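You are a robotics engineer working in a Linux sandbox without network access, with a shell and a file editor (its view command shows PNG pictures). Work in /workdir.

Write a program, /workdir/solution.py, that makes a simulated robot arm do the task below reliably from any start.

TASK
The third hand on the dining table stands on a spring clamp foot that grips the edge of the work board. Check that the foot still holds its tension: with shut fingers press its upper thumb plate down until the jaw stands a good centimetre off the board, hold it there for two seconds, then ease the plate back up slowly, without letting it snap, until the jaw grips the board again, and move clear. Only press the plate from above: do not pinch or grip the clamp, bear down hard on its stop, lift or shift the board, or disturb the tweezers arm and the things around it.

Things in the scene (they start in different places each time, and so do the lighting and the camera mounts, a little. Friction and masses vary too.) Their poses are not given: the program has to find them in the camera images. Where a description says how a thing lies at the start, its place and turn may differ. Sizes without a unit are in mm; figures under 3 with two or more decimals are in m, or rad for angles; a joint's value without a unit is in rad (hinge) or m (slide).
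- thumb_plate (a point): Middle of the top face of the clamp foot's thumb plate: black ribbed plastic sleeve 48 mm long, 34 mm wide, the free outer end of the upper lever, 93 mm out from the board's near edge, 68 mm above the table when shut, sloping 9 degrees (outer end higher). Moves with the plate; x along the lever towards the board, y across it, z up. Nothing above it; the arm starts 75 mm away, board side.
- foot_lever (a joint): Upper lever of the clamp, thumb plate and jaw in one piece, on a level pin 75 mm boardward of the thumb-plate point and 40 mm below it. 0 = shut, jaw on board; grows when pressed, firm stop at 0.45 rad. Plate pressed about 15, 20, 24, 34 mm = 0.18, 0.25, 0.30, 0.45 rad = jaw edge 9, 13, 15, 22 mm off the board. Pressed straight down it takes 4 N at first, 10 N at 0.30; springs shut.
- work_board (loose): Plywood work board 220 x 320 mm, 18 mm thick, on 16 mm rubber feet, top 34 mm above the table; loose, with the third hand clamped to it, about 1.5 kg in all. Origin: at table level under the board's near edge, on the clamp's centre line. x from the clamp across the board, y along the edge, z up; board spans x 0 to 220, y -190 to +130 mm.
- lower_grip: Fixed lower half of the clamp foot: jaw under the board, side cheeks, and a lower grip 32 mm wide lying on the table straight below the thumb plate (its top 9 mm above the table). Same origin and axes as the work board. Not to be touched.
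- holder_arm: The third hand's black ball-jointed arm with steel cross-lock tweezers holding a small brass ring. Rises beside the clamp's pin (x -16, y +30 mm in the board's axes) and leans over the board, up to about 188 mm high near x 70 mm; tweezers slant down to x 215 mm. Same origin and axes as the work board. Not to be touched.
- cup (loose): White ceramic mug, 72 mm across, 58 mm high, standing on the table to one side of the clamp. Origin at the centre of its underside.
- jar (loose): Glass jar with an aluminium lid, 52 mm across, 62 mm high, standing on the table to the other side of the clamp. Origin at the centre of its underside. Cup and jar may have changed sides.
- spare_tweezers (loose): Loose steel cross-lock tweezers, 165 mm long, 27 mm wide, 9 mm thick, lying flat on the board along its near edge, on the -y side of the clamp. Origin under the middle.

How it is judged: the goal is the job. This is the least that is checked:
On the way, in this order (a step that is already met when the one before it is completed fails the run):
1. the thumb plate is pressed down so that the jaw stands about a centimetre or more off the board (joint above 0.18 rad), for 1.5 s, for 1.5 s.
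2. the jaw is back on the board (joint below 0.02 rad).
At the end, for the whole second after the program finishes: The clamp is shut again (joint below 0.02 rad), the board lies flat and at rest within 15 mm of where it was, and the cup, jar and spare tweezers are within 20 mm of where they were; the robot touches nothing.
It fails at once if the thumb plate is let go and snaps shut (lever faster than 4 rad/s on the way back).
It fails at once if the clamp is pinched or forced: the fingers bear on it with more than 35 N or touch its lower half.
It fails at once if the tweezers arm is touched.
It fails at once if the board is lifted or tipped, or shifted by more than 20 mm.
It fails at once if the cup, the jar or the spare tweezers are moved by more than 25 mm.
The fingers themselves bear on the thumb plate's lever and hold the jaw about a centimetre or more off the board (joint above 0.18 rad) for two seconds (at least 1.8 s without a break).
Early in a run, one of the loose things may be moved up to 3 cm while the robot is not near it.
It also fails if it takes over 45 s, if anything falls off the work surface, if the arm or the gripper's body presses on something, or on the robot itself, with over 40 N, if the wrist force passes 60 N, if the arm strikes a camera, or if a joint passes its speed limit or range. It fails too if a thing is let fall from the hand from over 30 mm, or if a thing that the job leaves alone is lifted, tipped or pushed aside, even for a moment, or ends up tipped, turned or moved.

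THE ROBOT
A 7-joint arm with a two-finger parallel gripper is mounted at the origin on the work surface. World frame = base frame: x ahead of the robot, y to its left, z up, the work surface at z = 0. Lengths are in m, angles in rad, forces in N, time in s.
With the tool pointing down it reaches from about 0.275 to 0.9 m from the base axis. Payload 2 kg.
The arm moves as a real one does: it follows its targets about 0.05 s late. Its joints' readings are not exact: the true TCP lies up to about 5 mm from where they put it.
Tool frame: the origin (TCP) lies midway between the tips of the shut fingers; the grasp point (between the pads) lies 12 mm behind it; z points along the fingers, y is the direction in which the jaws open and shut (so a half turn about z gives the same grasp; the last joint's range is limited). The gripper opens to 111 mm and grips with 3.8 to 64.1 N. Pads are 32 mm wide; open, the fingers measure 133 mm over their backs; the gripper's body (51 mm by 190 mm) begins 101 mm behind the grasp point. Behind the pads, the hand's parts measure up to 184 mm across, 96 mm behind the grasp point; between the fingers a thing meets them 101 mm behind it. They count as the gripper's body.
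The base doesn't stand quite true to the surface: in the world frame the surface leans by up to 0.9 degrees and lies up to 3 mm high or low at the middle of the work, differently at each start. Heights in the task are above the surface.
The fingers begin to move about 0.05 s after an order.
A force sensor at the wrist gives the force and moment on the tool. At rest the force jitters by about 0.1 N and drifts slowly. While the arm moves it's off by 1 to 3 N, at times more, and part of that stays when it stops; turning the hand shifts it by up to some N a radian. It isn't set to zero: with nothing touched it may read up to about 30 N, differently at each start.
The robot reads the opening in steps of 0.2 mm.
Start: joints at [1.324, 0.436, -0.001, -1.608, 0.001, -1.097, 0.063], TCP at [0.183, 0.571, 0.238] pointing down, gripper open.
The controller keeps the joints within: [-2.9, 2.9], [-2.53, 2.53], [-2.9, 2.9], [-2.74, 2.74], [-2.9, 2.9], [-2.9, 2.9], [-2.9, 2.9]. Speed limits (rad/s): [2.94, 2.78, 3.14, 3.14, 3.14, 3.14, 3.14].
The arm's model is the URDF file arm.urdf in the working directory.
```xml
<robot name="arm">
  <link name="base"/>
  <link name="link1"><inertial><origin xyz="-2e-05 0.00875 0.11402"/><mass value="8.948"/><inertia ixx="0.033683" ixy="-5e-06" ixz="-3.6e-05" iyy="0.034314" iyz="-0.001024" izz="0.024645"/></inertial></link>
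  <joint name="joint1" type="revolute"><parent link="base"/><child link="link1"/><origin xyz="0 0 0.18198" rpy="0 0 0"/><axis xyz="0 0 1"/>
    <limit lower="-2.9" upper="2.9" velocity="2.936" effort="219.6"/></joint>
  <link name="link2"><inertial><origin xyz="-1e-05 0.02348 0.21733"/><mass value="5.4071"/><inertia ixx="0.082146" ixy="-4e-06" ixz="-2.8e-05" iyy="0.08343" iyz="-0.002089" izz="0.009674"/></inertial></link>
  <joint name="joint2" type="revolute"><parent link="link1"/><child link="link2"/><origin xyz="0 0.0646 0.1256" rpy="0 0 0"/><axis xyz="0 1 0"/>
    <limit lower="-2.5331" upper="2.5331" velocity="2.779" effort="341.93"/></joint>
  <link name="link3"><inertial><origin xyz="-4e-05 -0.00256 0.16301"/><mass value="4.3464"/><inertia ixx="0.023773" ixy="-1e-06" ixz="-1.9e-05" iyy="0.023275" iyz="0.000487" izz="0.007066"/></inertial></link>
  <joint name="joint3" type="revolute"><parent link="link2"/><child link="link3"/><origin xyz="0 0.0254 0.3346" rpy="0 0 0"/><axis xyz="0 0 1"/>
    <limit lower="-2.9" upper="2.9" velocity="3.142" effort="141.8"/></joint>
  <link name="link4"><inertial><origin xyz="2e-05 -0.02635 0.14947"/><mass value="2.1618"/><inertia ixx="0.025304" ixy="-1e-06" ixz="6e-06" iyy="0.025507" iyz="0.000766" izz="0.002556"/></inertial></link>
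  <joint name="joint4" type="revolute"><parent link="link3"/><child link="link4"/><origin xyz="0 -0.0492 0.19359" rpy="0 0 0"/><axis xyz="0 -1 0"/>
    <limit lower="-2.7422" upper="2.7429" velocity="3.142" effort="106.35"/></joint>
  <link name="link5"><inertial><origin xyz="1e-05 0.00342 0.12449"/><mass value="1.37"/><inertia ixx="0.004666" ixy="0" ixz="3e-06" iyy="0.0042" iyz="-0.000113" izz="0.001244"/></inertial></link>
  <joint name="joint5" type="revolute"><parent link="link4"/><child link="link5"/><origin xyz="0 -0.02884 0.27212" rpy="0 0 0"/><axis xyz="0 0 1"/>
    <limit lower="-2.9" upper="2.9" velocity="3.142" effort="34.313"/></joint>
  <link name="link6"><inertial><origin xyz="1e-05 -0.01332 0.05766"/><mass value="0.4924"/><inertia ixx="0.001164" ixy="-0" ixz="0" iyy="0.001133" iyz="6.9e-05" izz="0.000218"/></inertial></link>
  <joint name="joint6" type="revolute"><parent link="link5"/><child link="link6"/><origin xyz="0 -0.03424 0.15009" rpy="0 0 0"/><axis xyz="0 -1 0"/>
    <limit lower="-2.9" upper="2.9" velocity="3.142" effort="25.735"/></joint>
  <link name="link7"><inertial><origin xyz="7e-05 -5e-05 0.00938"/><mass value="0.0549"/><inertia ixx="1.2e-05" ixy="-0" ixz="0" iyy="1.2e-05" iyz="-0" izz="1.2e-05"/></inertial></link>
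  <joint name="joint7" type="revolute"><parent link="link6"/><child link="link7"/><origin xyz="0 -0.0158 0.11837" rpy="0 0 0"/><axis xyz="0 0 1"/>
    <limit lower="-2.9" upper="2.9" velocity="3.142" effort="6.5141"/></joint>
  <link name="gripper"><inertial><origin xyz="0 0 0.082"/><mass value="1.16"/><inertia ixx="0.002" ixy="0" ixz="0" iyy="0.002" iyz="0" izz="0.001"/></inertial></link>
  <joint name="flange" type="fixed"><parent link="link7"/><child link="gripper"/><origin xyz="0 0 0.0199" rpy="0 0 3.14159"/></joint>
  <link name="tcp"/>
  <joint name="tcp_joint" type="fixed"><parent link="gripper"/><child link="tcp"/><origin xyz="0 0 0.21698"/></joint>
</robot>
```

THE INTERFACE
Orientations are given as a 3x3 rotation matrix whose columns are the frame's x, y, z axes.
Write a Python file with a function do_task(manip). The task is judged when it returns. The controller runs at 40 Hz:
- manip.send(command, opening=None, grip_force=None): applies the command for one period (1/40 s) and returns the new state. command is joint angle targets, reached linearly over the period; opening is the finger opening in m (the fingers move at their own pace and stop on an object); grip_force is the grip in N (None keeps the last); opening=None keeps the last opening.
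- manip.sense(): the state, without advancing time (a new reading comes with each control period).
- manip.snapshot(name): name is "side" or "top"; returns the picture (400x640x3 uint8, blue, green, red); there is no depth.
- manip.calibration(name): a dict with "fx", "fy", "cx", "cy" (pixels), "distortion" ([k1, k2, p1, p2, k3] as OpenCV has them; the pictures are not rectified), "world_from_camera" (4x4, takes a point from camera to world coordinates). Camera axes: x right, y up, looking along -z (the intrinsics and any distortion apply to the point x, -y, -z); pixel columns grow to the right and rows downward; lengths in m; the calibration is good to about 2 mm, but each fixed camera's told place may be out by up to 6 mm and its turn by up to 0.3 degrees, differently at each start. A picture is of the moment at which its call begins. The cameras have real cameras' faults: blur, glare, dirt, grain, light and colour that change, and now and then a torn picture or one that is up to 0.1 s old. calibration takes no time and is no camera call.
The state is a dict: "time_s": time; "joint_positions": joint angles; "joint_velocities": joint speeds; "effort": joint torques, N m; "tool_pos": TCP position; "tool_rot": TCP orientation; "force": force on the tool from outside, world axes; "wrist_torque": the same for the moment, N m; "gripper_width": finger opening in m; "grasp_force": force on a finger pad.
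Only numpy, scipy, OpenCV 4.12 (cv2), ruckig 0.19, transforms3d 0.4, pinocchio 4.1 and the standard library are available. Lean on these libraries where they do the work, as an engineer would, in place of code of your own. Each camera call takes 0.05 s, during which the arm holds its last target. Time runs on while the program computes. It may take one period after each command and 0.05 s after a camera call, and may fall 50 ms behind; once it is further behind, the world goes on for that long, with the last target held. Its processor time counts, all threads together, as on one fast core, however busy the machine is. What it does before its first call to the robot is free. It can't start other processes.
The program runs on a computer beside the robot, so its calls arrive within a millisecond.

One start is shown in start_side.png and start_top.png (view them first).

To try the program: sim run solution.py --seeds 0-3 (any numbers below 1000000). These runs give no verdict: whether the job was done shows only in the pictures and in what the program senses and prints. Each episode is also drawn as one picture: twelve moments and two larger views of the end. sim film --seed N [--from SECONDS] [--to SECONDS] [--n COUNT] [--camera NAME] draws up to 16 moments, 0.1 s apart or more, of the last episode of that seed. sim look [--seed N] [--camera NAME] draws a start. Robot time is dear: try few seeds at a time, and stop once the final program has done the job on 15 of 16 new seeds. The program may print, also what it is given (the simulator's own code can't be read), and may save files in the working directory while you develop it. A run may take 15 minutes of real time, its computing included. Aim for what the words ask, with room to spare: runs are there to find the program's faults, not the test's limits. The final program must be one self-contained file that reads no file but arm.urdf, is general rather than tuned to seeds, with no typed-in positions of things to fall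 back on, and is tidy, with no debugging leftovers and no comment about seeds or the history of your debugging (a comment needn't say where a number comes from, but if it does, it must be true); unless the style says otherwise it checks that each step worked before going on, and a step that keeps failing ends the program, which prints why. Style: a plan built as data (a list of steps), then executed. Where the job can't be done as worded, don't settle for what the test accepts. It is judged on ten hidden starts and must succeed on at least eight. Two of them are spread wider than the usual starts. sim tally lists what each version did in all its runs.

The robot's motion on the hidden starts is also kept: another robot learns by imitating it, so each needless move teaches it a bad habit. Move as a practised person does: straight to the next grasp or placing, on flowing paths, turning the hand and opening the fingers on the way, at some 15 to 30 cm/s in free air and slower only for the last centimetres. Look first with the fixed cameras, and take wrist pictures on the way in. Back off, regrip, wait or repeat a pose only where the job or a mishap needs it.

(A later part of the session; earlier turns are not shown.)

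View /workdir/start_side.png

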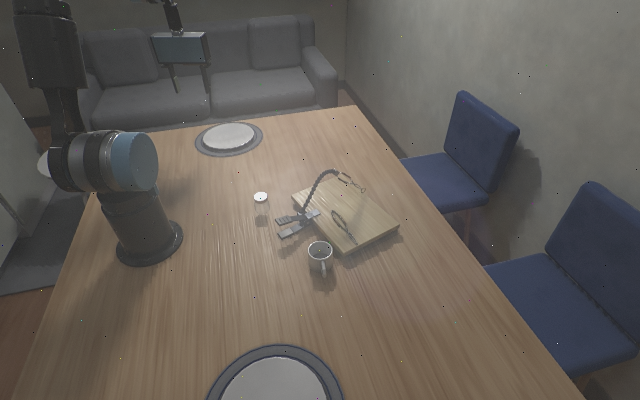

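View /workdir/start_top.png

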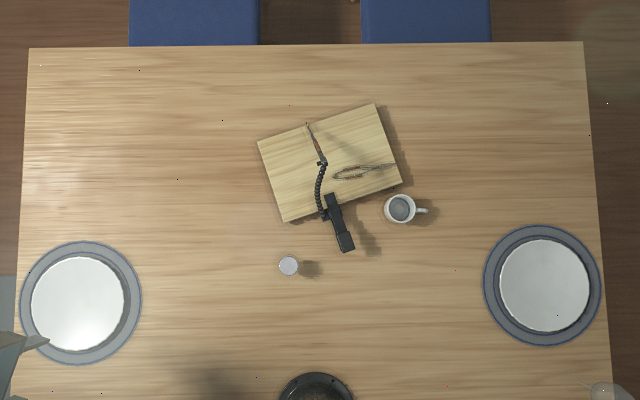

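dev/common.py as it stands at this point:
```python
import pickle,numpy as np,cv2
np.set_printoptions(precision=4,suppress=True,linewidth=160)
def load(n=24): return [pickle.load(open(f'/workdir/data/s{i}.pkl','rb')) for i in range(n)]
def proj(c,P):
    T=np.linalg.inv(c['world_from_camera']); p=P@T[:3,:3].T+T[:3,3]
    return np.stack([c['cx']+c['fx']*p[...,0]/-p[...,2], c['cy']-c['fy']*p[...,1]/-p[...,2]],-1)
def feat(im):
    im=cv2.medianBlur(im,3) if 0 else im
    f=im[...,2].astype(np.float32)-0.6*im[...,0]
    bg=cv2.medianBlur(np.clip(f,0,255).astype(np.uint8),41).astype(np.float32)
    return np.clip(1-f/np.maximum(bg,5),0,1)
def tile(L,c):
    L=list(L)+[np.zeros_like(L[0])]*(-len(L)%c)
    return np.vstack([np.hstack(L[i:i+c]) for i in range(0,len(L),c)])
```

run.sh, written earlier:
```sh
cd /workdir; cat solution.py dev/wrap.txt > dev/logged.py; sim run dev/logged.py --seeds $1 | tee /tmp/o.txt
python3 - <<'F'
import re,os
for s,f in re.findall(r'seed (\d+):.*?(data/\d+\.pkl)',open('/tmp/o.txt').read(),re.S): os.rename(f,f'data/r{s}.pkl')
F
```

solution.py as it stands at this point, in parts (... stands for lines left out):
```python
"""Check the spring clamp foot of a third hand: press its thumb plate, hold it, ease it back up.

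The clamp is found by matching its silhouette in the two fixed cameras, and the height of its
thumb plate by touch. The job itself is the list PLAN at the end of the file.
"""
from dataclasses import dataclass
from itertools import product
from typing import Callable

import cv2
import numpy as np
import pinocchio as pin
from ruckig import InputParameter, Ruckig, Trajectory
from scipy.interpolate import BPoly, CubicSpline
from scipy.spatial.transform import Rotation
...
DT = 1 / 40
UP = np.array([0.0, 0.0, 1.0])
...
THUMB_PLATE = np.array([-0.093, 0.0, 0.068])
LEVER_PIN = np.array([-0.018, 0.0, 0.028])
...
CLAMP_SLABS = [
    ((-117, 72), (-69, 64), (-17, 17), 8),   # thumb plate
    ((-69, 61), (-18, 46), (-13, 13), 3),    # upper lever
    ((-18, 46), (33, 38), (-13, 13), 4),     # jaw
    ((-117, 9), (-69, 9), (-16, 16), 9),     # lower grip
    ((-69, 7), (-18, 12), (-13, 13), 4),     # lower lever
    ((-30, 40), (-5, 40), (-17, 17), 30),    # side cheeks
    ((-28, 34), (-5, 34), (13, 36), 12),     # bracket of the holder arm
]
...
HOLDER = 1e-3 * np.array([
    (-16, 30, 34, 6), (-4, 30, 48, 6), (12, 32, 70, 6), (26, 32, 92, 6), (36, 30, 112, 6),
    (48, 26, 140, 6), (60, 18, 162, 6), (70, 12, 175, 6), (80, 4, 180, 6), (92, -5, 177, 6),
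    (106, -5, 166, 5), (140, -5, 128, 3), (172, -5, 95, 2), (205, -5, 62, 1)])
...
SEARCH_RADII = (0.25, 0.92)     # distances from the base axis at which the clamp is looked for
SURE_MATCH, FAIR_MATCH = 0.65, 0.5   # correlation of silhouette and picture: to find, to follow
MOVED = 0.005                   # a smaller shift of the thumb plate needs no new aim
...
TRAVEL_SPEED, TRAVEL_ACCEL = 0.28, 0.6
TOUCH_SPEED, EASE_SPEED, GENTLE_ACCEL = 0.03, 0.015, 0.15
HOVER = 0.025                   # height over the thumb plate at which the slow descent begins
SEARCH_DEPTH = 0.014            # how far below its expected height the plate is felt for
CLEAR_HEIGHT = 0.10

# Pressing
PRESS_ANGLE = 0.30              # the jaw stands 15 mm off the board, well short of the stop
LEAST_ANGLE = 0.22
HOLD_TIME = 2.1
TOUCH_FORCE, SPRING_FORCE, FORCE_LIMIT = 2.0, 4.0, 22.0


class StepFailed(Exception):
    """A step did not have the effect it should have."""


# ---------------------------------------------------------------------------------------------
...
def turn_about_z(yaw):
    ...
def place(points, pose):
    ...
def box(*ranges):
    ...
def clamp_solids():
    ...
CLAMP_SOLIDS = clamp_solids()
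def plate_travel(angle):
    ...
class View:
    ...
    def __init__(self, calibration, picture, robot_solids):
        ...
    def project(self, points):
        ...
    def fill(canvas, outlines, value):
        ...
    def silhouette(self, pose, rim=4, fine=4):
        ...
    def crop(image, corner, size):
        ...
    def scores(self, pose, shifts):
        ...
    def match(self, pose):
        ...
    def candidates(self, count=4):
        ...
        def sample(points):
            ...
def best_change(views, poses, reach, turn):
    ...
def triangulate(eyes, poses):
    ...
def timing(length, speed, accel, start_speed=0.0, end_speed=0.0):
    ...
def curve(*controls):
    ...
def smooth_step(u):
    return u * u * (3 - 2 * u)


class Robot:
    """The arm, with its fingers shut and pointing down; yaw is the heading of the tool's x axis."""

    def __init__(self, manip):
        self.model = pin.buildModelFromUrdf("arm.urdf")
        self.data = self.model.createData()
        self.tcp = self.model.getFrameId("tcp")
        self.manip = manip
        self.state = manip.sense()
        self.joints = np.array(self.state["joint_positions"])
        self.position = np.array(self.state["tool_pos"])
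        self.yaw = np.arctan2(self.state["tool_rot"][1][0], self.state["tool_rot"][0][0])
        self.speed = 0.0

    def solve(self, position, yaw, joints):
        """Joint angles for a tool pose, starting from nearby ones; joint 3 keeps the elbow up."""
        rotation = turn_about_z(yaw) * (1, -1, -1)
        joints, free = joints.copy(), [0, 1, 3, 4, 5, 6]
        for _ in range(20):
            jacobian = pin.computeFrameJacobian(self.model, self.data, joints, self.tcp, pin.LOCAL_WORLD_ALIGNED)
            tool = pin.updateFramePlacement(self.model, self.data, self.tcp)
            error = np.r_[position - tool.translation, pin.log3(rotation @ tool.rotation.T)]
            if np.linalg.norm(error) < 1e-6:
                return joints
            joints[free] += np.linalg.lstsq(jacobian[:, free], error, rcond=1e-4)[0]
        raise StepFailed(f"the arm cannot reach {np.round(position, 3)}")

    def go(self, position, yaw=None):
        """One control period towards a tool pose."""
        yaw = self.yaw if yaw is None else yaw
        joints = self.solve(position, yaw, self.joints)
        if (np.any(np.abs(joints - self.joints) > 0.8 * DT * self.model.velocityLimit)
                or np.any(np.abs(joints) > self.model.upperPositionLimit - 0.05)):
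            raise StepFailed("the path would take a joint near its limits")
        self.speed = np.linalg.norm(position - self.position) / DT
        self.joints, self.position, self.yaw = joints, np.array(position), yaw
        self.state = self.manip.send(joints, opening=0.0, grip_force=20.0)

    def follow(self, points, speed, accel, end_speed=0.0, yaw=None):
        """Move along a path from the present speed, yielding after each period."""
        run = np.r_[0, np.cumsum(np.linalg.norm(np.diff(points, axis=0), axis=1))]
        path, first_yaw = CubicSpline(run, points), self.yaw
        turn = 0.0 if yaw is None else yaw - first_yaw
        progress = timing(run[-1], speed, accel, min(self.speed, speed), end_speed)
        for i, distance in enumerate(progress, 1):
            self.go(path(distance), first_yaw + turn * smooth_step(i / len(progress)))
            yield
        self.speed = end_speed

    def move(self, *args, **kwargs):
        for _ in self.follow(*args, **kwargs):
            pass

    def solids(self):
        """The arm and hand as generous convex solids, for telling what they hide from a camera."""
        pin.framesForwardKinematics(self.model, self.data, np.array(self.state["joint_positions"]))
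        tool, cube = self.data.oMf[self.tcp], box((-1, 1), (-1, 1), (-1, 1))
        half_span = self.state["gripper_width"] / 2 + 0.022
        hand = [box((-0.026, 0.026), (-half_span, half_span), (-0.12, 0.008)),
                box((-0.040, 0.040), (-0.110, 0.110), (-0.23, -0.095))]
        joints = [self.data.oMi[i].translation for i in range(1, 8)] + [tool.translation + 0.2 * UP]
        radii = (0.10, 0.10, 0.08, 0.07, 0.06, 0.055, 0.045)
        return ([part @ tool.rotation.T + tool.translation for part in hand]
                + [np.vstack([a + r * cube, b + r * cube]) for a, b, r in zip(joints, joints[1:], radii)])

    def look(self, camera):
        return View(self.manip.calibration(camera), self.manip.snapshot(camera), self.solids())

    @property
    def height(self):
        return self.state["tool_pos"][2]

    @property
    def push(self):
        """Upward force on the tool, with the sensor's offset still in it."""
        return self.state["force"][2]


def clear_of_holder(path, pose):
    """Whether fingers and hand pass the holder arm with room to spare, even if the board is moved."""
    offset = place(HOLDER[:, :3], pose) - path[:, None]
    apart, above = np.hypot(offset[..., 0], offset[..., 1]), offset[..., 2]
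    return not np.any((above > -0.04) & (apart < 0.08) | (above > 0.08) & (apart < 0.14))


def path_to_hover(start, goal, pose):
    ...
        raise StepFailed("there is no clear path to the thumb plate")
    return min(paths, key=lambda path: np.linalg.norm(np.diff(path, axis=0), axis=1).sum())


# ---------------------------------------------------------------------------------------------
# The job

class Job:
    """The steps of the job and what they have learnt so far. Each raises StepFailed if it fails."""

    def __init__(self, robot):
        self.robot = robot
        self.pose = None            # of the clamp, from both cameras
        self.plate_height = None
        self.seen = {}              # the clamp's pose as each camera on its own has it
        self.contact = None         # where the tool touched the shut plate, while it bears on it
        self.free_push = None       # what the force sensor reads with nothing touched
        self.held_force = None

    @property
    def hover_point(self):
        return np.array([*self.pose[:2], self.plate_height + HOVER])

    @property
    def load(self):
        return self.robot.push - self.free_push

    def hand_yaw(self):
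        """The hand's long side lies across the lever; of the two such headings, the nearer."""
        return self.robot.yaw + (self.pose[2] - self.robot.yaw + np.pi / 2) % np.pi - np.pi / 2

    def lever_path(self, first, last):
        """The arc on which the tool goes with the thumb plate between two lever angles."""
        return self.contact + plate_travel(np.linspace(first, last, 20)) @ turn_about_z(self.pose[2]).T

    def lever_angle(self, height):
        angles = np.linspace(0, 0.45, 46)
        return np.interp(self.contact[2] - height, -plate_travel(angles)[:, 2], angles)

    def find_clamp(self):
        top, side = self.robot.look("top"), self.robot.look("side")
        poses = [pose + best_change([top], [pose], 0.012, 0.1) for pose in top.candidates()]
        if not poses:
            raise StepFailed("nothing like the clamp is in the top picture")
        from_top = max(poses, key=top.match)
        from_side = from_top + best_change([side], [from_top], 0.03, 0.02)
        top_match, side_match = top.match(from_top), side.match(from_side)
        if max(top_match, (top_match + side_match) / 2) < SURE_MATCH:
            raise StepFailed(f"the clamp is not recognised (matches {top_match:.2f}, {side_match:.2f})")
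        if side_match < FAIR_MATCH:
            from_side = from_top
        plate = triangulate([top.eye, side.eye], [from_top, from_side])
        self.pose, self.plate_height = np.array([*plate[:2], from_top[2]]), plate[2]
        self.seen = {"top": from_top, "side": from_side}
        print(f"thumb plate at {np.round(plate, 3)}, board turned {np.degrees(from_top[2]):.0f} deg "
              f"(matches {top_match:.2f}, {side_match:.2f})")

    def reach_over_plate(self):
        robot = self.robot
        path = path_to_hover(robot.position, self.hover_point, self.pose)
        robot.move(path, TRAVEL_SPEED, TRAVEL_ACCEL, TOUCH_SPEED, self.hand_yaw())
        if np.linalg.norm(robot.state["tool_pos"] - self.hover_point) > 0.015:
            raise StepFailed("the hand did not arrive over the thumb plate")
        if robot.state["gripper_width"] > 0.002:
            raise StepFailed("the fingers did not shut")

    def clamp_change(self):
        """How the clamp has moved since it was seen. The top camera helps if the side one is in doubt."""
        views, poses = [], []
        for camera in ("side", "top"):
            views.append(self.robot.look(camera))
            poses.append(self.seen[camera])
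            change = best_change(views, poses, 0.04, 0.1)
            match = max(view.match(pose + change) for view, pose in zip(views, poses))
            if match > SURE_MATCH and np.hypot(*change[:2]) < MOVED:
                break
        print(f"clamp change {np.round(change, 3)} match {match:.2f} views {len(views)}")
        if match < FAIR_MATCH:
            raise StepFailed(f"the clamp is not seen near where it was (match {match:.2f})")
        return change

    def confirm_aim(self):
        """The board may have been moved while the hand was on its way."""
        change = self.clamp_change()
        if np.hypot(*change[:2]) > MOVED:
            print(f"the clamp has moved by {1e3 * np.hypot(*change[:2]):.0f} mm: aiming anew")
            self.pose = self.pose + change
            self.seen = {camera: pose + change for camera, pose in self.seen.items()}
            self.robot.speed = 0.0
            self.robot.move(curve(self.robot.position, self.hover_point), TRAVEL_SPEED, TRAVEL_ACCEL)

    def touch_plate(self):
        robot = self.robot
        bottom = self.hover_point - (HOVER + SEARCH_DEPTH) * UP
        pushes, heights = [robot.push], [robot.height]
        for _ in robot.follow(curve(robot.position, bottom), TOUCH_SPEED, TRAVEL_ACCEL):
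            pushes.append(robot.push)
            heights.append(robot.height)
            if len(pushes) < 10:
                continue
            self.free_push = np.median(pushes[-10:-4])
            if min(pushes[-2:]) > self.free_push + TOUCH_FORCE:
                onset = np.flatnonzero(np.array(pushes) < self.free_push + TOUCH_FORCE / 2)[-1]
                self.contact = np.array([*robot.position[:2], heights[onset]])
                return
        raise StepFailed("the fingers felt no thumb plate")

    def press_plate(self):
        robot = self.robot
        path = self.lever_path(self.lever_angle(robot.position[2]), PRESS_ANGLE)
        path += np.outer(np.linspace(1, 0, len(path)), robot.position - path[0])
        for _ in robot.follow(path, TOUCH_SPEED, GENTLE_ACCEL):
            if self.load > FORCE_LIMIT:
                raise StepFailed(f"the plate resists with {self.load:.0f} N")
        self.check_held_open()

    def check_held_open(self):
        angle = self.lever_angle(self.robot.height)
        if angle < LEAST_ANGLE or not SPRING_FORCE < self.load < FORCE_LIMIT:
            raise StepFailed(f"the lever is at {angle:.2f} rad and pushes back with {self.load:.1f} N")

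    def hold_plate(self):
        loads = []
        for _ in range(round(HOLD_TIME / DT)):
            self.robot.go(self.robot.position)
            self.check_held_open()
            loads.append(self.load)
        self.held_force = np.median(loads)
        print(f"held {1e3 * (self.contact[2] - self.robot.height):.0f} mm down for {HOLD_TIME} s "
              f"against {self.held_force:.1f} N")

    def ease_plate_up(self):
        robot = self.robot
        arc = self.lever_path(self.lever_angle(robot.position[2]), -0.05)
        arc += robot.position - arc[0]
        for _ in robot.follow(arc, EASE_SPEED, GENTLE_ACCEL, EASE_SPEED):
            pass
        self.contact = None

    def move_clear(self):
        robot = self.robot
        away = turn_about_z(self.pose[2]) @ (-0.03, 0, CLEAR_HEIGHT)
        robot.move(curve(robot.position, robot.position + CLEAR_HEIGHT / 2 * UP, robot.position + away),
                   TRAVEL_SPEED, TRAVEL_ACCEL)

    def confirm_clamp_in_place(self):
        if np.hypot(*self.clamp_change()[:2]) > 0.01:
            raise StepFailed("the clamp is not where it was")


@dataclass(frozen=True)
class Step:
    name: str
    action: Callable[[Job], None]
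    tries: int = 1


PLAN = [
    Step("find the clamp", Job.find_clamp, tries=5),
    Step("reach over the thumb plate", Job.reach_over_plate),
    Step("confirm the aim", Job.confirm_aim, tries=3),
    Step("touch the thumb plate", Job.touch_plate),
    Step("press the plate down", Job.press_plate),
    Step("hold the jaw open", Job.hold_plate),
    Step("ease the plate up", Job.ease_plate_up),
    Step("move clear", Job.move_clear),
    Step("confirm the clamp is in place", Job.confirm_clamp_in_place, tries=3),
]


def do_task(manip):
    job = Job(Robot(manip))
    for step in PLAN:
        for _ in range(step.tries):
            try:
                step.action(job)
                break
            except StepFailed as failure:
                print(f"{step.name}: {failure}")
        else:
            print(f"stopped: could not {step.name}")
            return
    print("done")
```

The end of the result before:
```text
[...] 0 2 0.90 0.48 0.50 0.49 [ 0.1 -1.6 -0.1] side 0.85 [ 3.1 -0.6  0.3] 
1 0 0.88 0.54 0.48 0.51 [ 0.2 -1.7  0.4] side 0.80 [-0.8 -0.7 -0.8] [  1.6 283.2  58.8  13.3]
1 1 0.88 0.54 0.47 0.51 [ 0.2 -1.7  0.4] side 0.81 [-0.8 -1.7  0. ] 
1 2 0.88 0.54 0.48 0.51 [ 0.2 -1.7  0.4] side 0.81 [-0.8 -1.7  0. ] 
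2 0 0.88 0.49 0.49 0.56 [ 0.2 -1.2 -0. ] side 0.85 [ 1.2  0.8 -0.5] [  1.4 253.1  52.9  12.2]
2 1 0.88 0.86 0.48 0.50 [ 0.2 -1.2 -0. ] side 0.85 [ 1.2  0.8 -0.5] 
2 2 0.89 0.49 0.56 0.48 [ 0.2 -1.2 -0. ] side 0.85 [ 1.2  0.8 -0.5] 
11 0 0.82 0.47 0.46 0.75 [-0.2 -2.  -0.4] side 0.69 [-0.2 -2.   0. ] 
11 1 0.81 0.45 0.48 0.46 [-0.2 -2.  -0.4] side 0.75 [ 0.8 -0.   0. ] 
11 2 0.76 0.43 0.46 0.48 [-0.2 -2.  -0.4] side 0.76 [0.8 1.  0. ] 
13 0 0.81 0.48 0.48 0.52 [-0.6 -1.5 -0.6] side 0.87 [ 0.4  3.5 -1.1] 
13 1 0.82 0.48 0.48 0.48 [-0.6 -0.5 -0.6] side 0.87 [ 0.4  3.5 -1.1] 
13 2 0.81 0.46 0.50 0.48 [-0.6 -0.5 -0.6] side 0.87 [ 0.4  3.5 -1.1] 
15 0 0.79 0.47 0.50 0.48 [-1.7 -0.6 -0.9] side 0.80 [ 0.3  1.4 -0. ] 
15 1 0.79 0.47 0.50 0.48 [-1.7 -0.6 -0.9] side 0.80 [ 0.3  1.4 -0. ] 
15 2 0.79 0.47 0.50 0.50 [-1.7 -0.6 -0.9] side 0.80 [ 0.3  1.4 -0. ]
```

```bash
cd /workdir; bash dev/run.sh 0-2; ls pics
```

```text
seed 0: ran (12.13 s, 0.28 s of it while the program computed)
  peaks (forces smoothed over 0.04 s; joint_speed as a share of its limit): {'wrist_N': 8.78, 'joint_speed': 0.22}
  printed:
    thumb plate at [ 0.535 -0.075  0.068], board turned 6 deg (matches 0.91, 0.84)
    clamp change [ 0.002 -0.002  0.025] match 0.82 views 1
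    held 24 mm down for 2.1 s against 8.5 N
    clamp change [0. 0. 0.] match 0.84 views 1
    done
    data/1799213731758694.pkl [('find ', 0.0), ('reach', 0.38), ('confi', 3.73), ('touch', 3.78), ('press', 4.53), ('hold ', 5.48), ('ease ', 7.63), ('move ', 9.76), ('confi', 10.78)]
seed 1: ran (10.93 s, 0.28 s of it while the program computed)
  peaks (forces smoothed over 0.04 s; joint_speed as a share of its limit): {'wrist_N': 6.55, 'joint_speed': 0.42}
  printed:
    thumb plate at [0.489 0.317 0.066], board turned -36 deg (matches 0.88, 0.80)
    clamp change [ 0.    -0.002  0.025] match 0.79 views 1
    held 24 mm down for 2.1 s against 5.5 N
    clamp change [ 0.    -0.001  0.025] match 0.80 views 1
    done
    data/1799213731006223.pkl [('find ', 0.0), ('reach', 0.38), ('confi', 2.58), ('touch', 2.63), ('press', 3.33), ('hold ', 4.28), ('ease ', 6.43), ('move ', 8.56), ('confi', 9.58)]
seed 2: ran (12.05 s, 0.28 s of it while the program computed)
  peaks (forces smoothed over 0.04 s; joint_speed as a share of its limit): {'wrist_N': 6.45, 'joint_speed': 0.2}
  printed:
    thumb plate at [0.705 0.099 0.069], board turned -91 deg (matches 0.88, 0.85)
    clamp change [0.001 0.001 0.   ] match 0.76 views 1
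    held 24 mm down for 2.1 s against 6.2 N
    clamp change [0. 0. 0.] match 0.85 views 1
    done
    data/1799213731345459.pkl [('find ', 0.0), ('reach', 0.38), ('confi', 3.62), ('touch', 3.67), ('press', 4.45), ('hold ', 5.4), ('ease ', 7.55), ('move ', 9.68), ('confi', 10.7)]
seed 0 drawn, picture: /workdir/pics/film_27_0.png
seed 1 drawn, picture: /workdir/pics/film_27_1.png
seed 2 drawn, picture: /workdir/pics/film_27_2.png
3 run
film_27_0.png
film_27_1.png
film_27_2.png
look_1.png
look_2.png
```

View /workdir/pics/film_27_0.png

```bash
cd /workdir/dev; cat > plot.py <<'E'
import sys
from common import *
rows=[]
for s in sys.argv[1:]:
    L=pickle.load(open(f'../data/r{s}.pkl','rb')); st=[x[1] for x in L['st']]
    t=np.array([x['time_s'] for x in st]); F=np.array([x['force'] for x in st]); P=np.array([x['tool_pos'] for x in st]); F=F-F[0]
    im=np.full((400,1800,3),255,np.uint8); X=lambda t:t*150
    for f in range(-4,16,2): y=int(300-f*20); cv2.line(im,(0,y),(1800,y),(220,220,220)); cv2.putText(im,str(f),(0,y),0,.4,(0,0,0))
    for n,tt in L['marks']: cv2.line(im,(int(X(tt)),0),(int(X(tt)),400),(200,200,200)); cv2.putText(im,n[:5],(int(X(tt)),12),0,.4,(0,0,0))
    def pl(y,c): cv2.polylines(im,[np.c_[X(t),y].astype(np.int32)],False,c,1,cv2.LINE_AA)
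    pl(300-F[:,0]*20,(170,170,255)); pl(300-F[:,1]*20,(150,230,150)); pl(300-F[:,2]*20,(255,0,0)); pl(400-(P[:,2]-.03)*4000,(0,0,0))
    pl(400-np.r_[0,np.linalg.norm(np.diff(P,axis=0),axis=1)/np.diff(t)]*1000,(0,140,255))
    if 'contact' in L: y=int(400-(L['contact'][2]-.03)*4000); cv2.line(im,(0,y),(1800,y),(200,0,200))
    cv2.putText(im,'seed '+s,(30,30),0,.6,(0,0,0)); rows.append(im)
cv2.imwrite('/tmp/p.png',np.vstack(rows))
E
python3 plot.py 0 1 2
```

View /tmp/p.png

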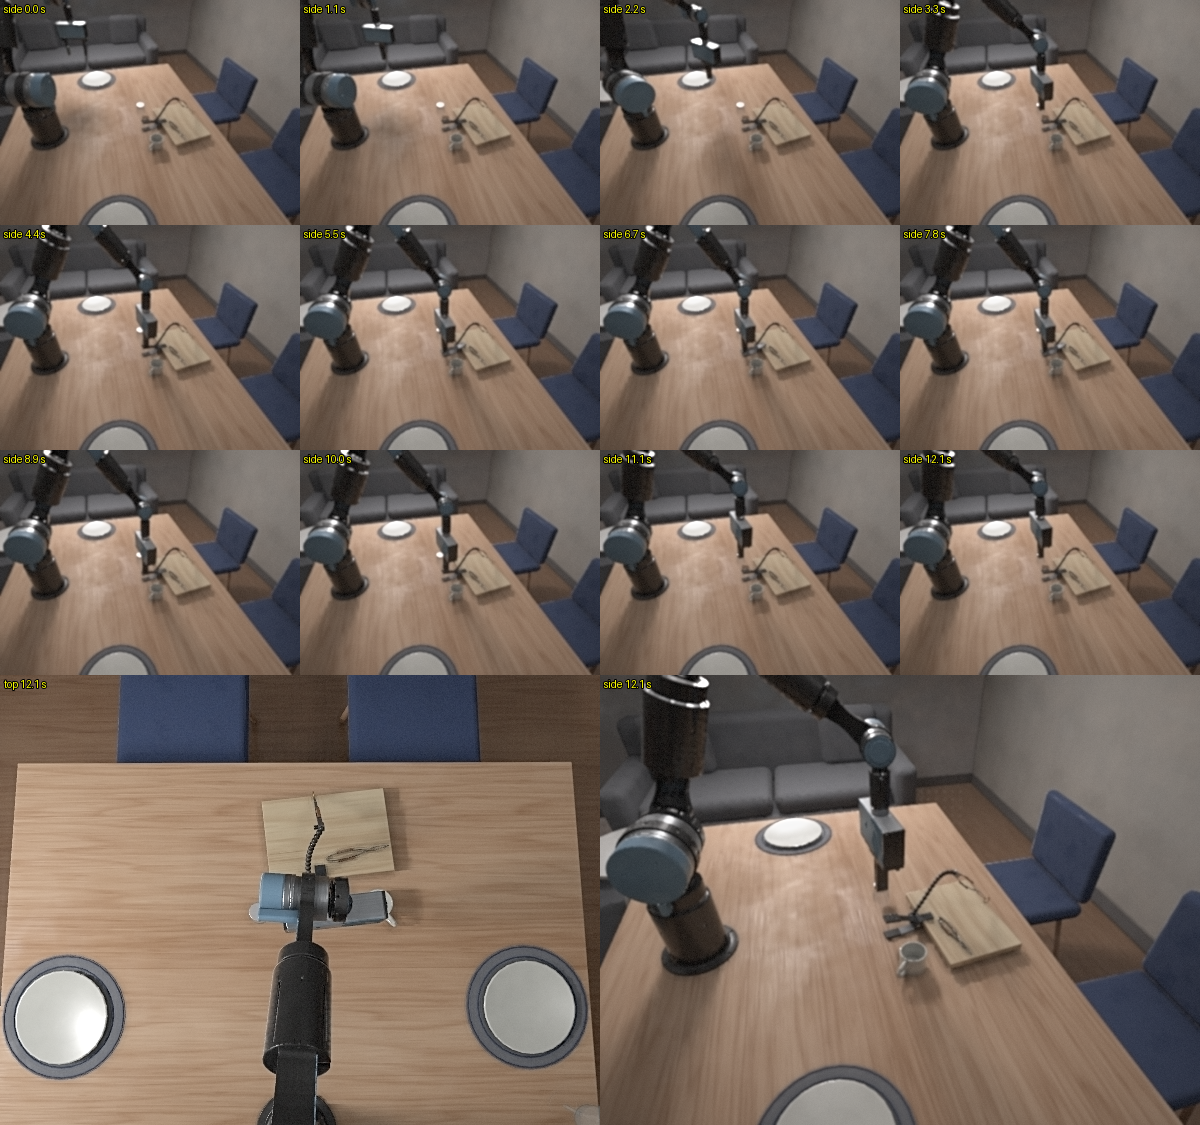

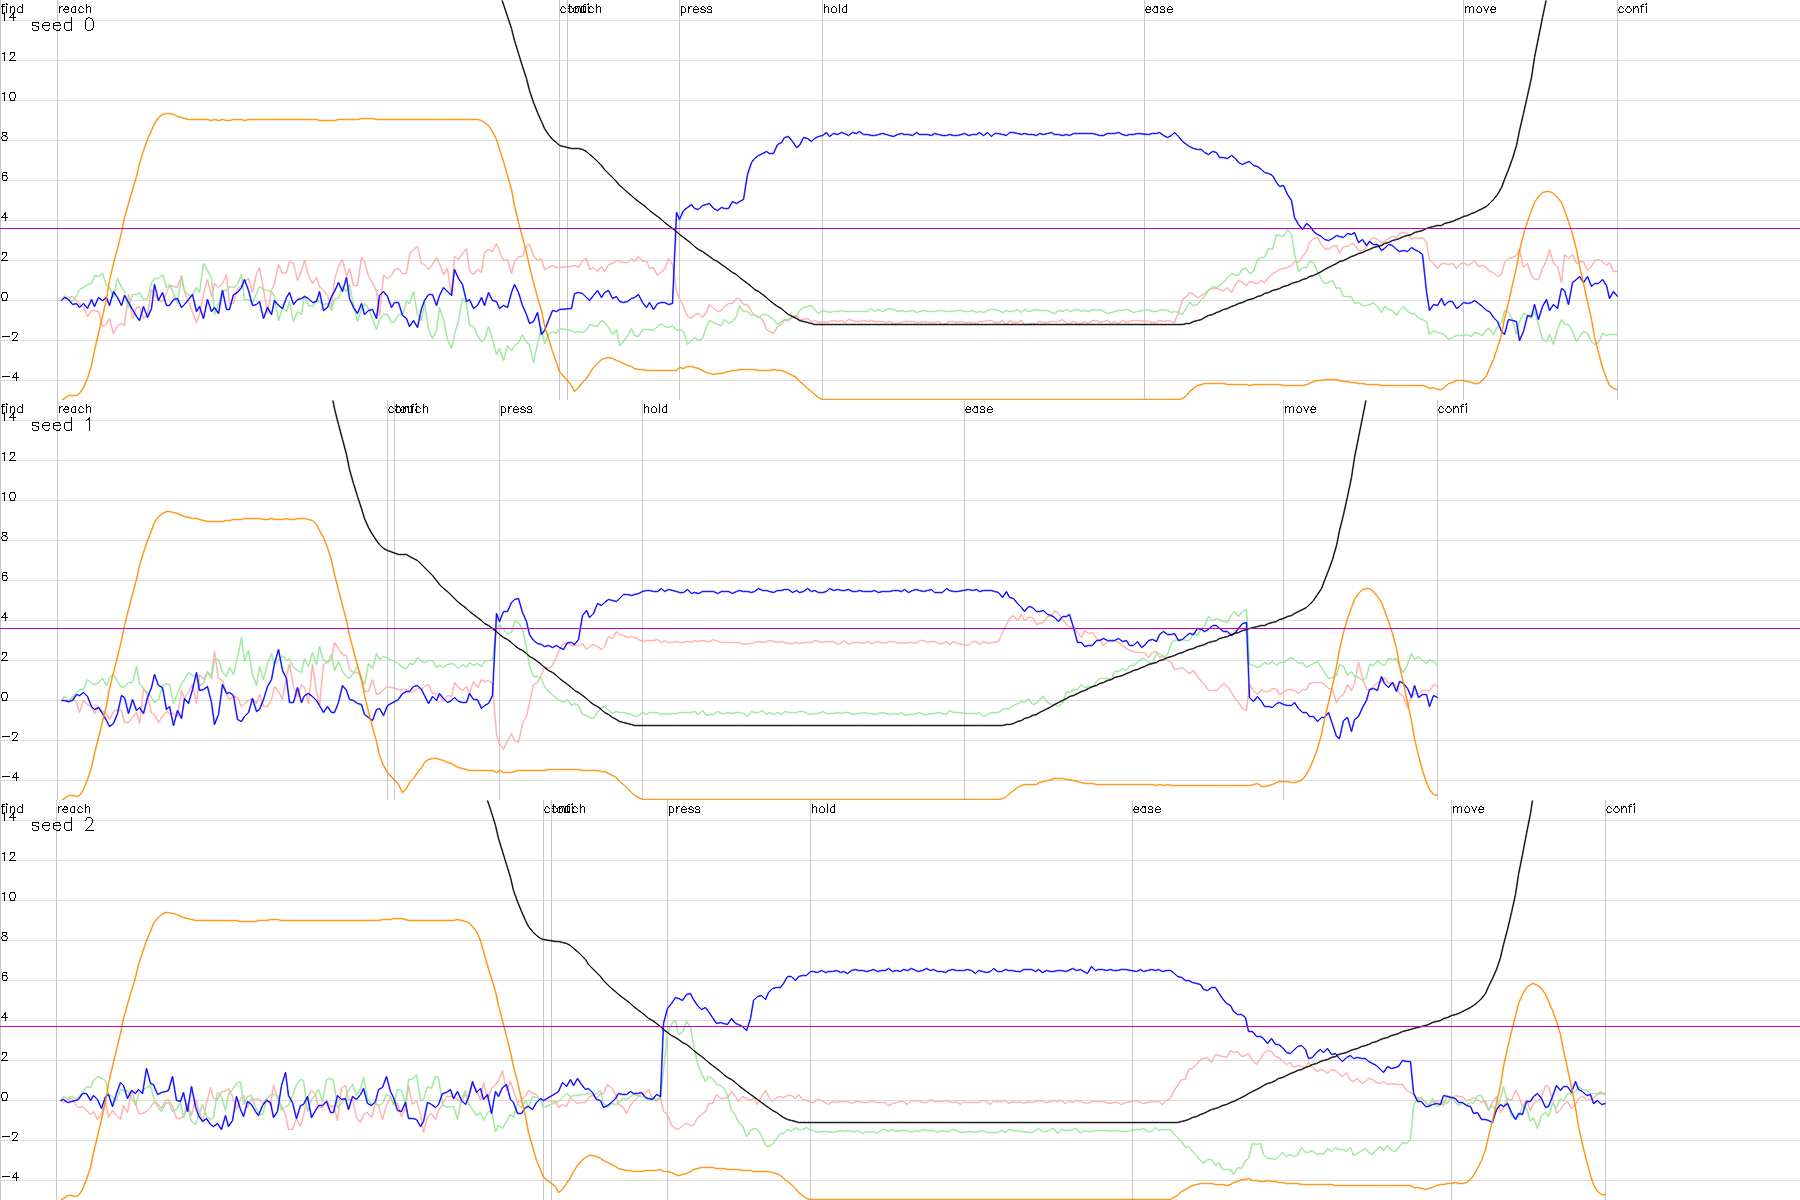

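```bash
cd /workdir/dev; cat > ang.py <<'E'
import sys; sys.path.insert(0,'..')
from common import *
import solution as S
from scipy.spatial.transform import Rotation as R
base=list(S.CLAMP_SOLIDS)
class M:
    def __init__(s,st): s.st=st
    def sense(s): return s.st
import os; os.chdir('/workdir')
rows=[]
for s in sys.argv[1:]:
    L=pickle.load(open(f'data/r{s}.pkl','rb')); row=[]; pose=L['seen']['side']; out=[]
    for n,st,im,step in L['pics']:
        if n!='side': continue
        rb=S.Robot(M(st)); v=S.View(L['cal'][n],im,rb.solids())
        c=v.project(S.place(np.array([-.04,0,.06]),pose)).astype(int); k=7
        t=cv2.resize(v.crop(im,c-(32,32),(64,64)),None,fx=k,fy=k,interpolation=cv2.INTER_CUBIC)
        vis=cv2.resize(v.crop(v.visible,c-(32,32),(64,64)),None,fx=k,fy=k,interpolation=cv2.INTER_NEAREST)
        if not step.startswith('hold'): cv2.drawContours(t,cv2.findContours(vis,1,2)[0],-1,(0,255,0),1)
        else:
            tool=st; 
            v=S.View(L['cal'][n],im,[S.box((-.018,.018),(-.013,.013),(-.12,0))@st['tool_rot'].T+st['tool_pos']]+rb.solids()[1:])
        sc=[]; A=np.arange(0,.46,.02)
        for a in A:
            S.CLAMP_SOLIDS[:3]=[R.from_rotvec([0,-a,0]).apply(b-S.LEVER_PIN)+S.LEVER_PIN for b in base[:3]]
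            sc.append(v.match(pose))
        a=A[np.argmax(sc)]; out.append('%s %.2f(%.2f)'%(step[:5],a,max(sc)))
        if step.startswith('hold'):
          for b in base[:3]:
            o=v.project(S.place(R.from_rotvec([0,-a,0]).apply(b-S.LEVER_PIN)+S.LEVER_PIN,pose)); o=(o-c+32+.5)*k
            for p in o: cv2.circle(t,tuple(p.astype(int)),1,(0,0,255),-1)
        cv2.putText(t,s+' '+out[-1],(5,20),0,.6,(0,255,255),2); row.append(t)
    print(s,out); rows+= [row[0],row[1],row[-2],row[-1]]
cv2.imwrite('/tmp/a.png',tile(rows,4))
E
python3 ang.py 0 1 2
```

View /tmp/a.png

```text
0 ['find  0.00(0.84)', 'confi 0.00(0.82)', 'hold  0.30(0.78)', 'confi 0.00(0.84)']
1 ['find  0.00(0.80)', 'confi 0.00(0.80)', 'hold  0.24(0.77)', 'confi 0.00(0.81)']
2 ['find  0.02(0.85)', 'confi 0.00(0.76)', 'hold  0.28(0.83)', 'confi 0.02(0.85)']
```

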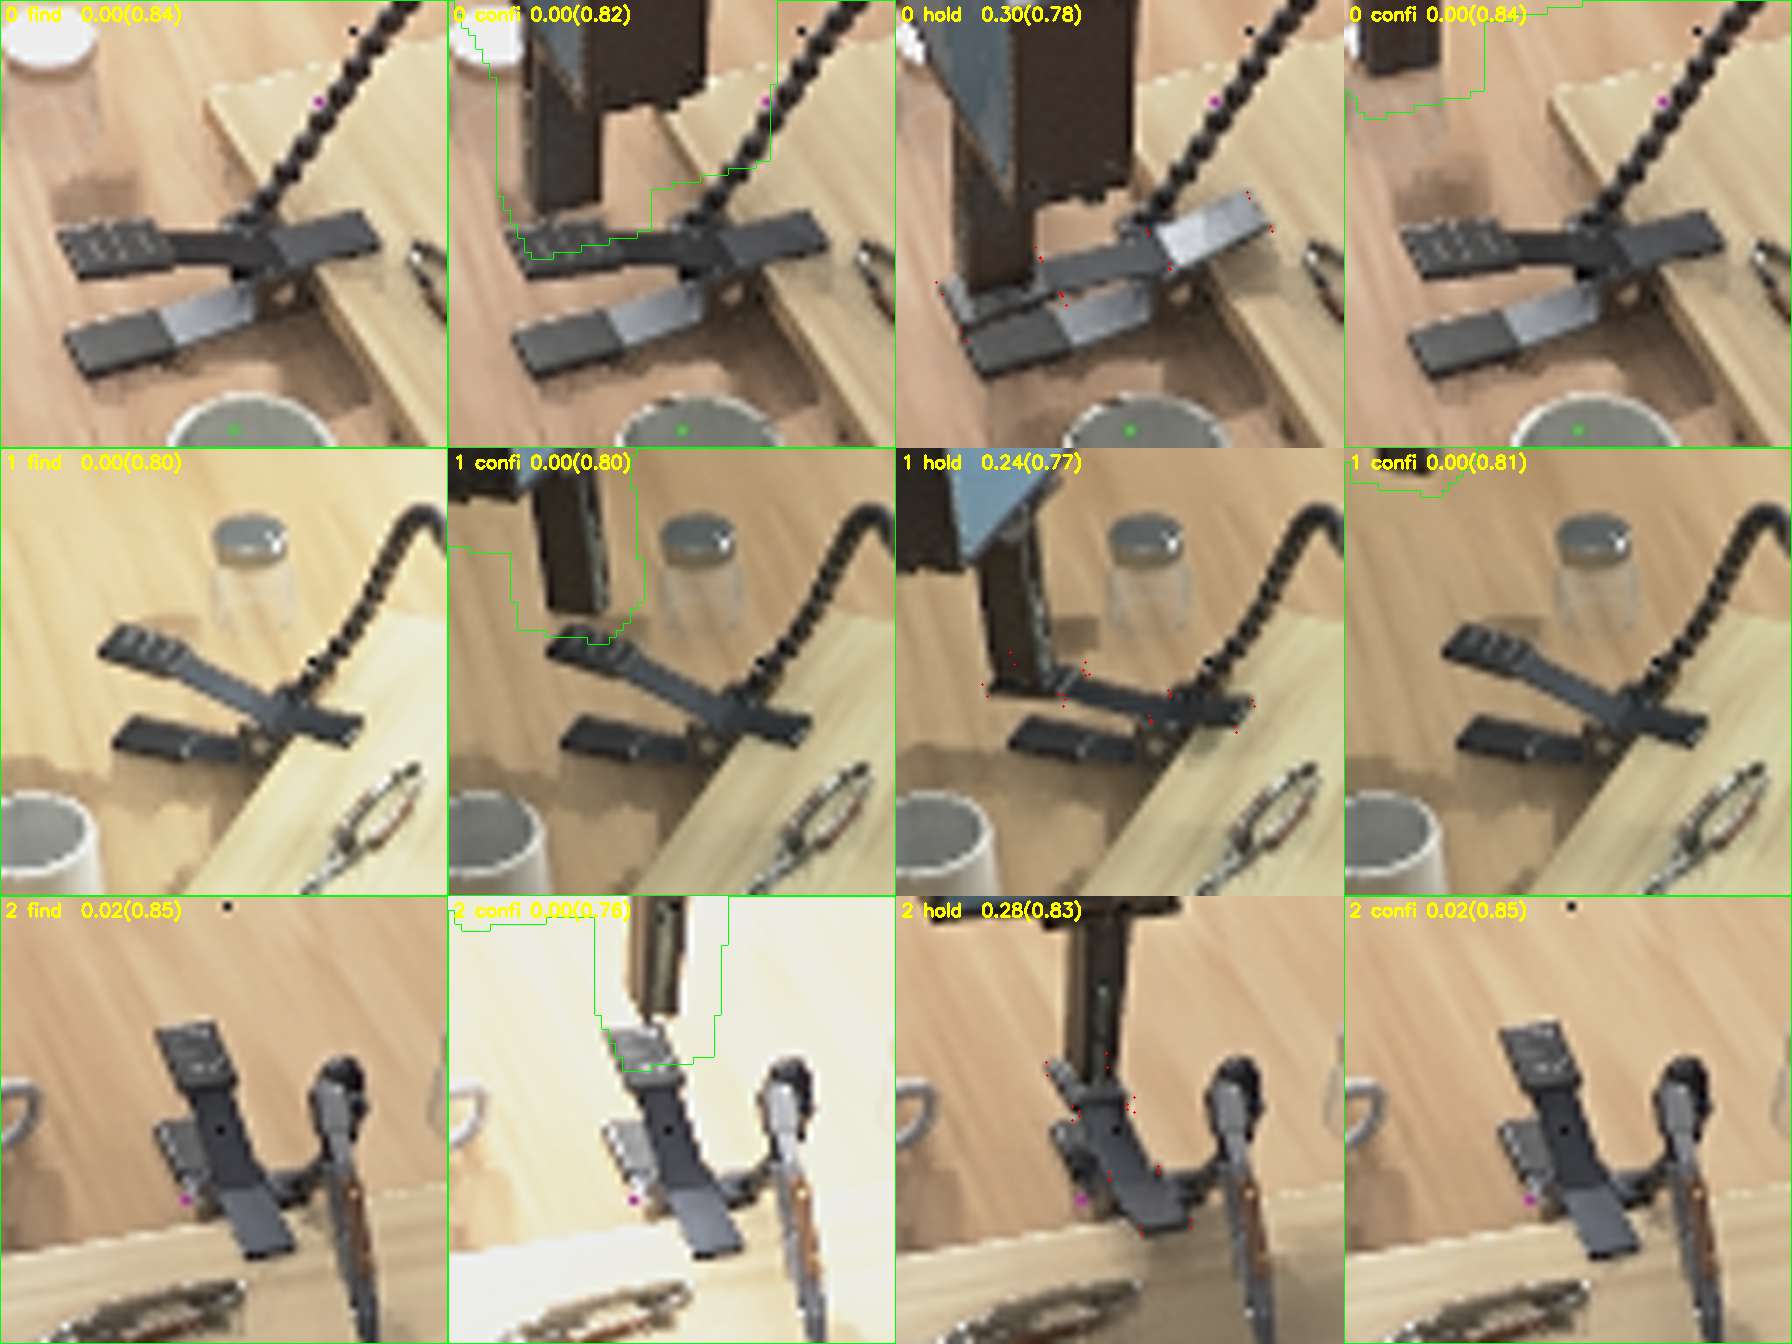

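```bash
cd /workdir; python3 - <<'E'
s=open('solution.py').read()
s=s.replace('''PRESS_ANGLE = 0.30              # the jaw stands 15 mm off the board, well short of the stop
LEAST_ANGLE = 0.22
HOLD_TIME = 2.1
TOUCH_FORCE, SPRING_FORCE, FORCE_LIMIT = 2.0, 4.0, 22.0
''','''PRESS_ANGLE = 0.32              # the jaw stands some 15 mm off the board, well short of the stop
LEAST_ANGLE = 0.25
RELEASE_ANGLE = -0.05           # the fingers go on past the shut lever by this much, still slowly
HOLD_TIME = 2.1
TOUCH_FORCE, RELEASE_FORCE = 2.0, 1.5
SPRING_FORCE, FORCE_LIMIT = 2.5, 18.0
''')
s=s.replace("from dataclasses import dataclass","from collections import Counter\nfrom dataclasses import dataclass")
s=s.replace("from typing import Callable","from typing import Callable, Optional")
s=s.replace('''    def push(self):
        """Upward force on the tool, with the sensor's offset still in it."""
        return self.state["force"][2]
''','''    def force(self):
        """The force on the tool, with the sensor's offset still in it."""
        return np.array(self.state["force"])
''')
s=s.replace("(above > -0.04) & (apart < 0.08) | (above > 0.08) & (apart < 0.14)","(above > -0.045) & (apart < 0.08) | (above > 0.08) & (apart < 0.14)")
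a=s.index("class Job:")
s=s[:a]+'''class Job:
    """The steps of the job and what they have learnt so far. Each raises StepFailed if it fails."""

    def __init__(self, robot):
        self.robot = robot
        self.pose = None            # of the clamp, from both cameras
        self.plate_height = None
        self.seen = {}              # the clamp's pose as each camera on its own has it
        self.contact = None         # where the tool met the shut plate
        self.free_force = None      # what the force sensor reads with nothing touched
        self.held_force = None

    @property
    def hover_point(self):
        return np.array([*self.pose[:2], self.plate_height + HOVER])

    @property
    def load(self):
        return np.linalg.norm(self.robot.force - self.free_force)

    def hand_yaw(self):
        """The hand's long side lies across the lever, reached by the least turn the last joint allows."""
        bearing = np.arctan2(self.pose[1], self.pose[0])
        easy = np.clip(self.robot.yaw, bearing - 1.0, bearing + 1.0)
        return easy + (self.pose[2] - easy + np.pi / 2) % np.pi - np.pi / 2

    def lever_angle(self, height):
        """The lever's angle with the fingertips bearing on it at this height."""
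        angles = np.linspace(-0.1, 0.45, 56)
        return np.interp(self.contact[2] - height, -plate_travel(angles)[:, 2], angles)

    def arc_to(self, angle):
        """The arc on which the tool goes with the thumb plate, from where it is to a lever angle."""
        travel = plate_travel(np.linspace(self.lever_angle(self.robot.position[2]), angle, 20))
        return self.robot.position + (travel - travel[0]) @ turn_about_z(self.pose[2]).T

    def clamp_change(self):
        """How the clamp has moved since it was seen: zero if it hasn't, None if it can't be made out.

        One side picture settles it if it clearly shows the clamp in its place.
        """
        views, poses = [], []
        for camera in ("side", "top", "side", "top"):
            views.append(self.robot.look(camera))
            poses.append(self.seen[camera])
            change = best_change(views, poses, 0.04, 0.1)
            stayed, moved = (max(view.match(pose + shift) for view, pose in zip(views, poses))
                             for shift in (0, change))
            in_place = np.hypot(*change[:2]) < MOVED or moved < stayed + 0.05
            if moved > SURE_MATCH and (in_place or len(views) > 1):
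                break
        if moved < FAIR_MATCH:
            return None
        return np.zeros(3) if in_place else change

    def find_clamp(self):
        top, side = self.robot.look("top"), self.robot.look("side")
        poses = [pose + best_change([top], [pose], 0.012, 0.1) for pose in top.candidates()]
        if not poses:
            raise StepFailed("nothing like the clamp is in the top picture")
        from_top = max(poses, key=top.match)
        from_side = from_top + best_change([side], [from_top], 0.03, 0.02)
        top_match, side_match = top.match(from_top), side.match(from_side)
        if max(top_match, (top_match + side_match) / 2) < SURE_MATCH:
            raise StepFailed(f"the clamp is not recognised (matches {top_match:.2f}, {side_match:.2f})")
        if side_match < FAIR_MATCH:
            from_side = from_top
        plate = triangulate([top.eye, side.eye], [from_top, from_side])
        self.pose, self.plate_height = np.array([*plate[:2], from_top[2]]), plate[2]
        self.seen = {"top": from_top, "side": from_side}
        print(f"thumb plate at {np.round(plate, 3)}, board turned {np.degrees(from_top[2]):.0f} deg "
              f"(matches {top_match:.2f}, {side_match:.2f})")

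    def reach_over_plate(self):
        robot = self.robot
        path = path_to_hover(robot.position, self.hover_point, self.pose)
        robot.move(path, TRAVEL_SPEED, TRAVEL_ACCEL, TOUCH_SPEED, self.hand_yaw())
        if np.linalg.norm(robot.state["tool_pos"] - self.hover_point) > 0.015:
            raise StepFailed("the hand did not arrive over the thumb plate")
        if robot.state["gripper_width"] > 0.002:
            raise StepFailed("the fingers did not shut")

    def follow_moved_clamp(self):
        """The board may have been moved while the hand was on its way."""
        robot, change = self.robot, self.clamp_change()
        if change is None:
            print("the clamp is out of sight: feeling for the plate where it was seen")
        elif change.any():
            print(f"the clamp has moved by {1e3 * np.hypot(*change[:2]):.0f} mm: aiming anew")
            self.pose = self.pose + change
            self.seen = {camera: pose + change for camera, pose in self.seen.items()}
            robot.speed = 0.0
            robot.move(curve(robot.position, self.hover_point), TRAVEL_SPEED, TRAVEL_ACCEL,
                       yaw=robot.yaw + change[2])

    def touch_plate(self):
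        robot = self.robot
        bottom = self.hover_point - (HOVER + SEARCH_DEPTH) * UP
        forces, heights = [robot.force], [robot.height]
        for _ in robot.follow(curve(robot.position, bottom), TOUCH_SPEED, TRAVEL_ACCEL):
            forces.append(robot.force)
            heights.append(robot.height)
            if len(forces) < 10:
                continue
            self.free_force = np.median(forces[:-3], axis=0)
            push = (np.array(forces) - self.free_force)[:, 2]
            if push[-2:].min() > TOUCH_FORCE:
                last_free = np.flatnonzero(push < TOUCH_FORCE)[-1]
                self.contact = np.array([*robot.position[:2], heights[last_free]])
                return
        raise StepFailed("the fingers felt no thumb plate")

    def check_held_open(self):
        angle = self.lever_angle(self.robot.height)
        if angle < LEAST_ANGLE or not SPRING_FORCE < self.load < FORCE_LIMIT:
            raise StepFailed(f"the lever is at {angle:.2f} rad and pushes back with {self.load:.1f} N")

    def press_plate(self):
        for _ in self.robot.follow(self.arc_to(PRESS_ANGLE), TOUCH_SPEED, GENTLE_ACCEL):
            if self.load > FORCE_LIMIT:
                raise StepFailed(f"the plate resists with {self.load:.0f} N")
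        self.check_held_open()

    def hold_plate(self):
        loads = []
        for _ in range(round(HOLD_TIME / DT)):
            self.robot.go(self.robot.position)
            self.check_held_open()
            loads.append(self.load)
        self.held_force = np.median(loads)
        print(f"plate held {1e3 * (self.contact[2] - self.robot.height):.0f} mm down for {HOLD_TIME} s")

    def ease_plate_up(self):
        """The jaw is back on the board if the plate follows the fingers up to where they met it."""
        robot = self.robot
        forces, heights = [robot.force], [robot.height]
        for _ in robot.follow(self.arc_to(RELEASE_ANGLE), EASE_SPEED, GENTLE_ACCEL, EASE_SPEED):
            forces.append(robot.force)
            heights.append(robot.height)
        bearing = np.linalg.norm(forces - np.median(forces[-4:], axis=0), axis=1) > RELEASE_FORCE
        short = self.contact[2] - max(np.compress(bearing, heights), default=heights[0])
        if short > 0.003:
            raise StepFailed(f"the plate stopped following the fingers {1e3 * short:.0f} mm too low")
        print(f"plate back within {1e3 * abs(short):.1f} mm of its first height")

    def move_clear(self):
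        robot = self.robot
        clear = robot.position + turn_about_z(self.pose[2]) @ (-0.03, 0, CLEAR_HEIGHT)
        robot.move(curve(robot.position, robot.position + CLEAR_HEIGHT / 2 * UP, clear),
                   TRAVEL_SPEED, TRAVEL_ACCEL)
        if np.linalg.norm(robot.state["tool_pos"] - clear) > 0.015:
            raise StepFailed("the hand did not get clear")

    def confirm_clamp_in_place(self):
        change = self.clamp_change()
        if change is None or np.hypot(*change[:2]) > 0.01:
            raise StepFailed("the clamp is not seen where it was")

    def back_off(self):
        """After a mishap at the plate: rise off it slowly, so that it cannot snap shut."""
        robot = self.robot
        if self.pose is not None and robot.position[2] < self.hover_point[2] - 0.001:
            robot.speed = 0.0
            robot.move(curve(robot.position, self.hover_point), TOUCH_SPEED, TRAVEL_ACCEL)


@dataclass(frozen=True)
class Step:
    name: str
    action: Callable[[Job], None]
    tries: int = 1
    retry_from: Optional[str] = None    # the earlier step at which another try begins


PLAN = [
    Step("find the clamp", Job.find_clamp, tries=8),
    Step("reach over the plate", Job.reach_over_plate),
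    Step("check the aim", Job.follow_moved_clamp),
    Step("touch the plate", Job.touch_plate, tries=3, retry_from="check the aim"),
    Step("press the plate down", Job.press_plate, tries=2, retry_from="check the aim"),
    Step("hold the jaw open", Job.hold_plate, tries=2, retry_from="check the aim"),
    Step("ease the plate up", Job.ease_plate_up, tries=2, retry_from="check the aim"),
    Step("move clear", Job.move_clear),
    Step("confirm the clamp is in place", Job.confirm_clamp_in_place, tries=2),
]


def do_task(manip):
    job = Job(Robot(manip))
    names, failures, index = [step.name for step in PLAN], Counter(), 0
    while index < len(PLAN):
        step = PLAN[index]
        try:
            step.action(job)
            index += 1
        except StepFailed as failure:
            print(f"{step.name}: {failure}")
            job.back_off()
            failures[step.name] += 1
            if failures[step.name] >= step.tries:
                print(f"stopped: could not {step.name}")
                return
            index = names.index(step.retry_from or step.name)
    print(f"done: the foot holds its tension ({job.held_force:.1f} N with the jaw open) and is shut again")
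'''
open('solution.py','w').write(s)
E
sed -i "s/'free_push'/'free_force'/" dev/wrap.txt
cat > dev/kin.py <<'E'
import sys,os,time; sys.path.insert(0,'/workdir'); os.chdir('/workdir')
import numpy as np, solution as S, pickle
st0=pickle.load(open('data/s0.pkl','rb'))['s']
class M:
    def __init__(s): s.Q=[st0['joint_positions']]
    def sense(s): return st0
    def send(s,q,**k): s.Q.append(q); return dict(st0,tool_pos=rb.position,gripper_width=0)
rng=np.random.default_rng(0); out=[]
for i in range(400):
    r=rng.uniform(.3,.87); b=rng.uniform(-.9,.9); p=np.array([r*np.cos(b),r*np.sin(b),rng.uniform(-np.pi,np.pi)])
    H=S.place(S.HOLDER[:,:3],p)
    if np.hypot(H[:,0],H[:,1]).min()<.2: continue
    m=M(); rb=S.Robot(m); j=S.Job(rb); j.pose=p; j.plate_height=.068
    try:
        t=time.process_time(); path=S.path_to_hover(rb.position,j.hover_point,p); t=time.process_time()-t
        j.reach_over_plate(); n=len(m.Q); j.move_clear()
    except S.StepFailed as e: print(p.round(2),e); continue
    Q=np.array(m.Q); L=np.linalg.norm(np.diff(path,axis=0),axis=1).sum()
    T=np.diff(path,axis=0); ds=np.linalg.norm(T,axis=1); T/=ds[:,None]; kap=np.linalg.norm(np.diff(T,axis=0),axis=1)/ds[1:]
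    out.append([np.abs(Q[:,6]).max(),(np.abs(np.diff(Q,axis=0))*40/rb.model.velocityLimit).max(),L/np.linalg.norm(path[-1]-path[0]),n/40,np.linalg.norm(path[:,None]-H,axis=2).min(),path[:,2].max(),kap.max(),t])
o=np.array(out); np.set_printoptions(precision=3,suppress=True); print(len(o),'q7 vel detour time clear zmax kappa cpu'); print(o.min(0),np.median(o,0),o.max(0),sep='\n')
E
python3 dev/kin.py
```

```text
[ 0.31 -0.15  0.47] there is no clear path to the thumb plate
[ 0.22 -0.28 -1.11] there is no clear path to the thumb plate
[ 0.24 -0.29 -0.42] there is no clear path to the thumb plate
[ 0.27 -0.26  0.22] there is no clear path to the thumb plate
[ 0.28 -0.26  1.49] there is no clear path to the thumb plate
[ 0.24 -0.2  -2.13] there is no clear path to the thumb plate
[ 0.32 -0.16  1.91] there is no clear path to the thumb plate
[ 0.3  -0.13 -2.73] there is no clear path to the thumb plate
[ 0.29 -0.24  0.14] there is no clear path to the thumb plate
[ 0.3  -0.27 -1.05] there is no clear path to the thumb plate
[ 0.25 -0.18  0.25] there is no clear path to the thumb plate
370 q7 vel detour time clear zmax kappa cpu
[0.069 0.144 1.013 1.675 0.057 0.238 8.874 0.004]
[ 0.876  0.232  1.038  3.25   0.102  0.238 34.533  0.006]
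[ 2.533  0.53   1.176  5.375  0.102  0.286 58.789  0.008]
```

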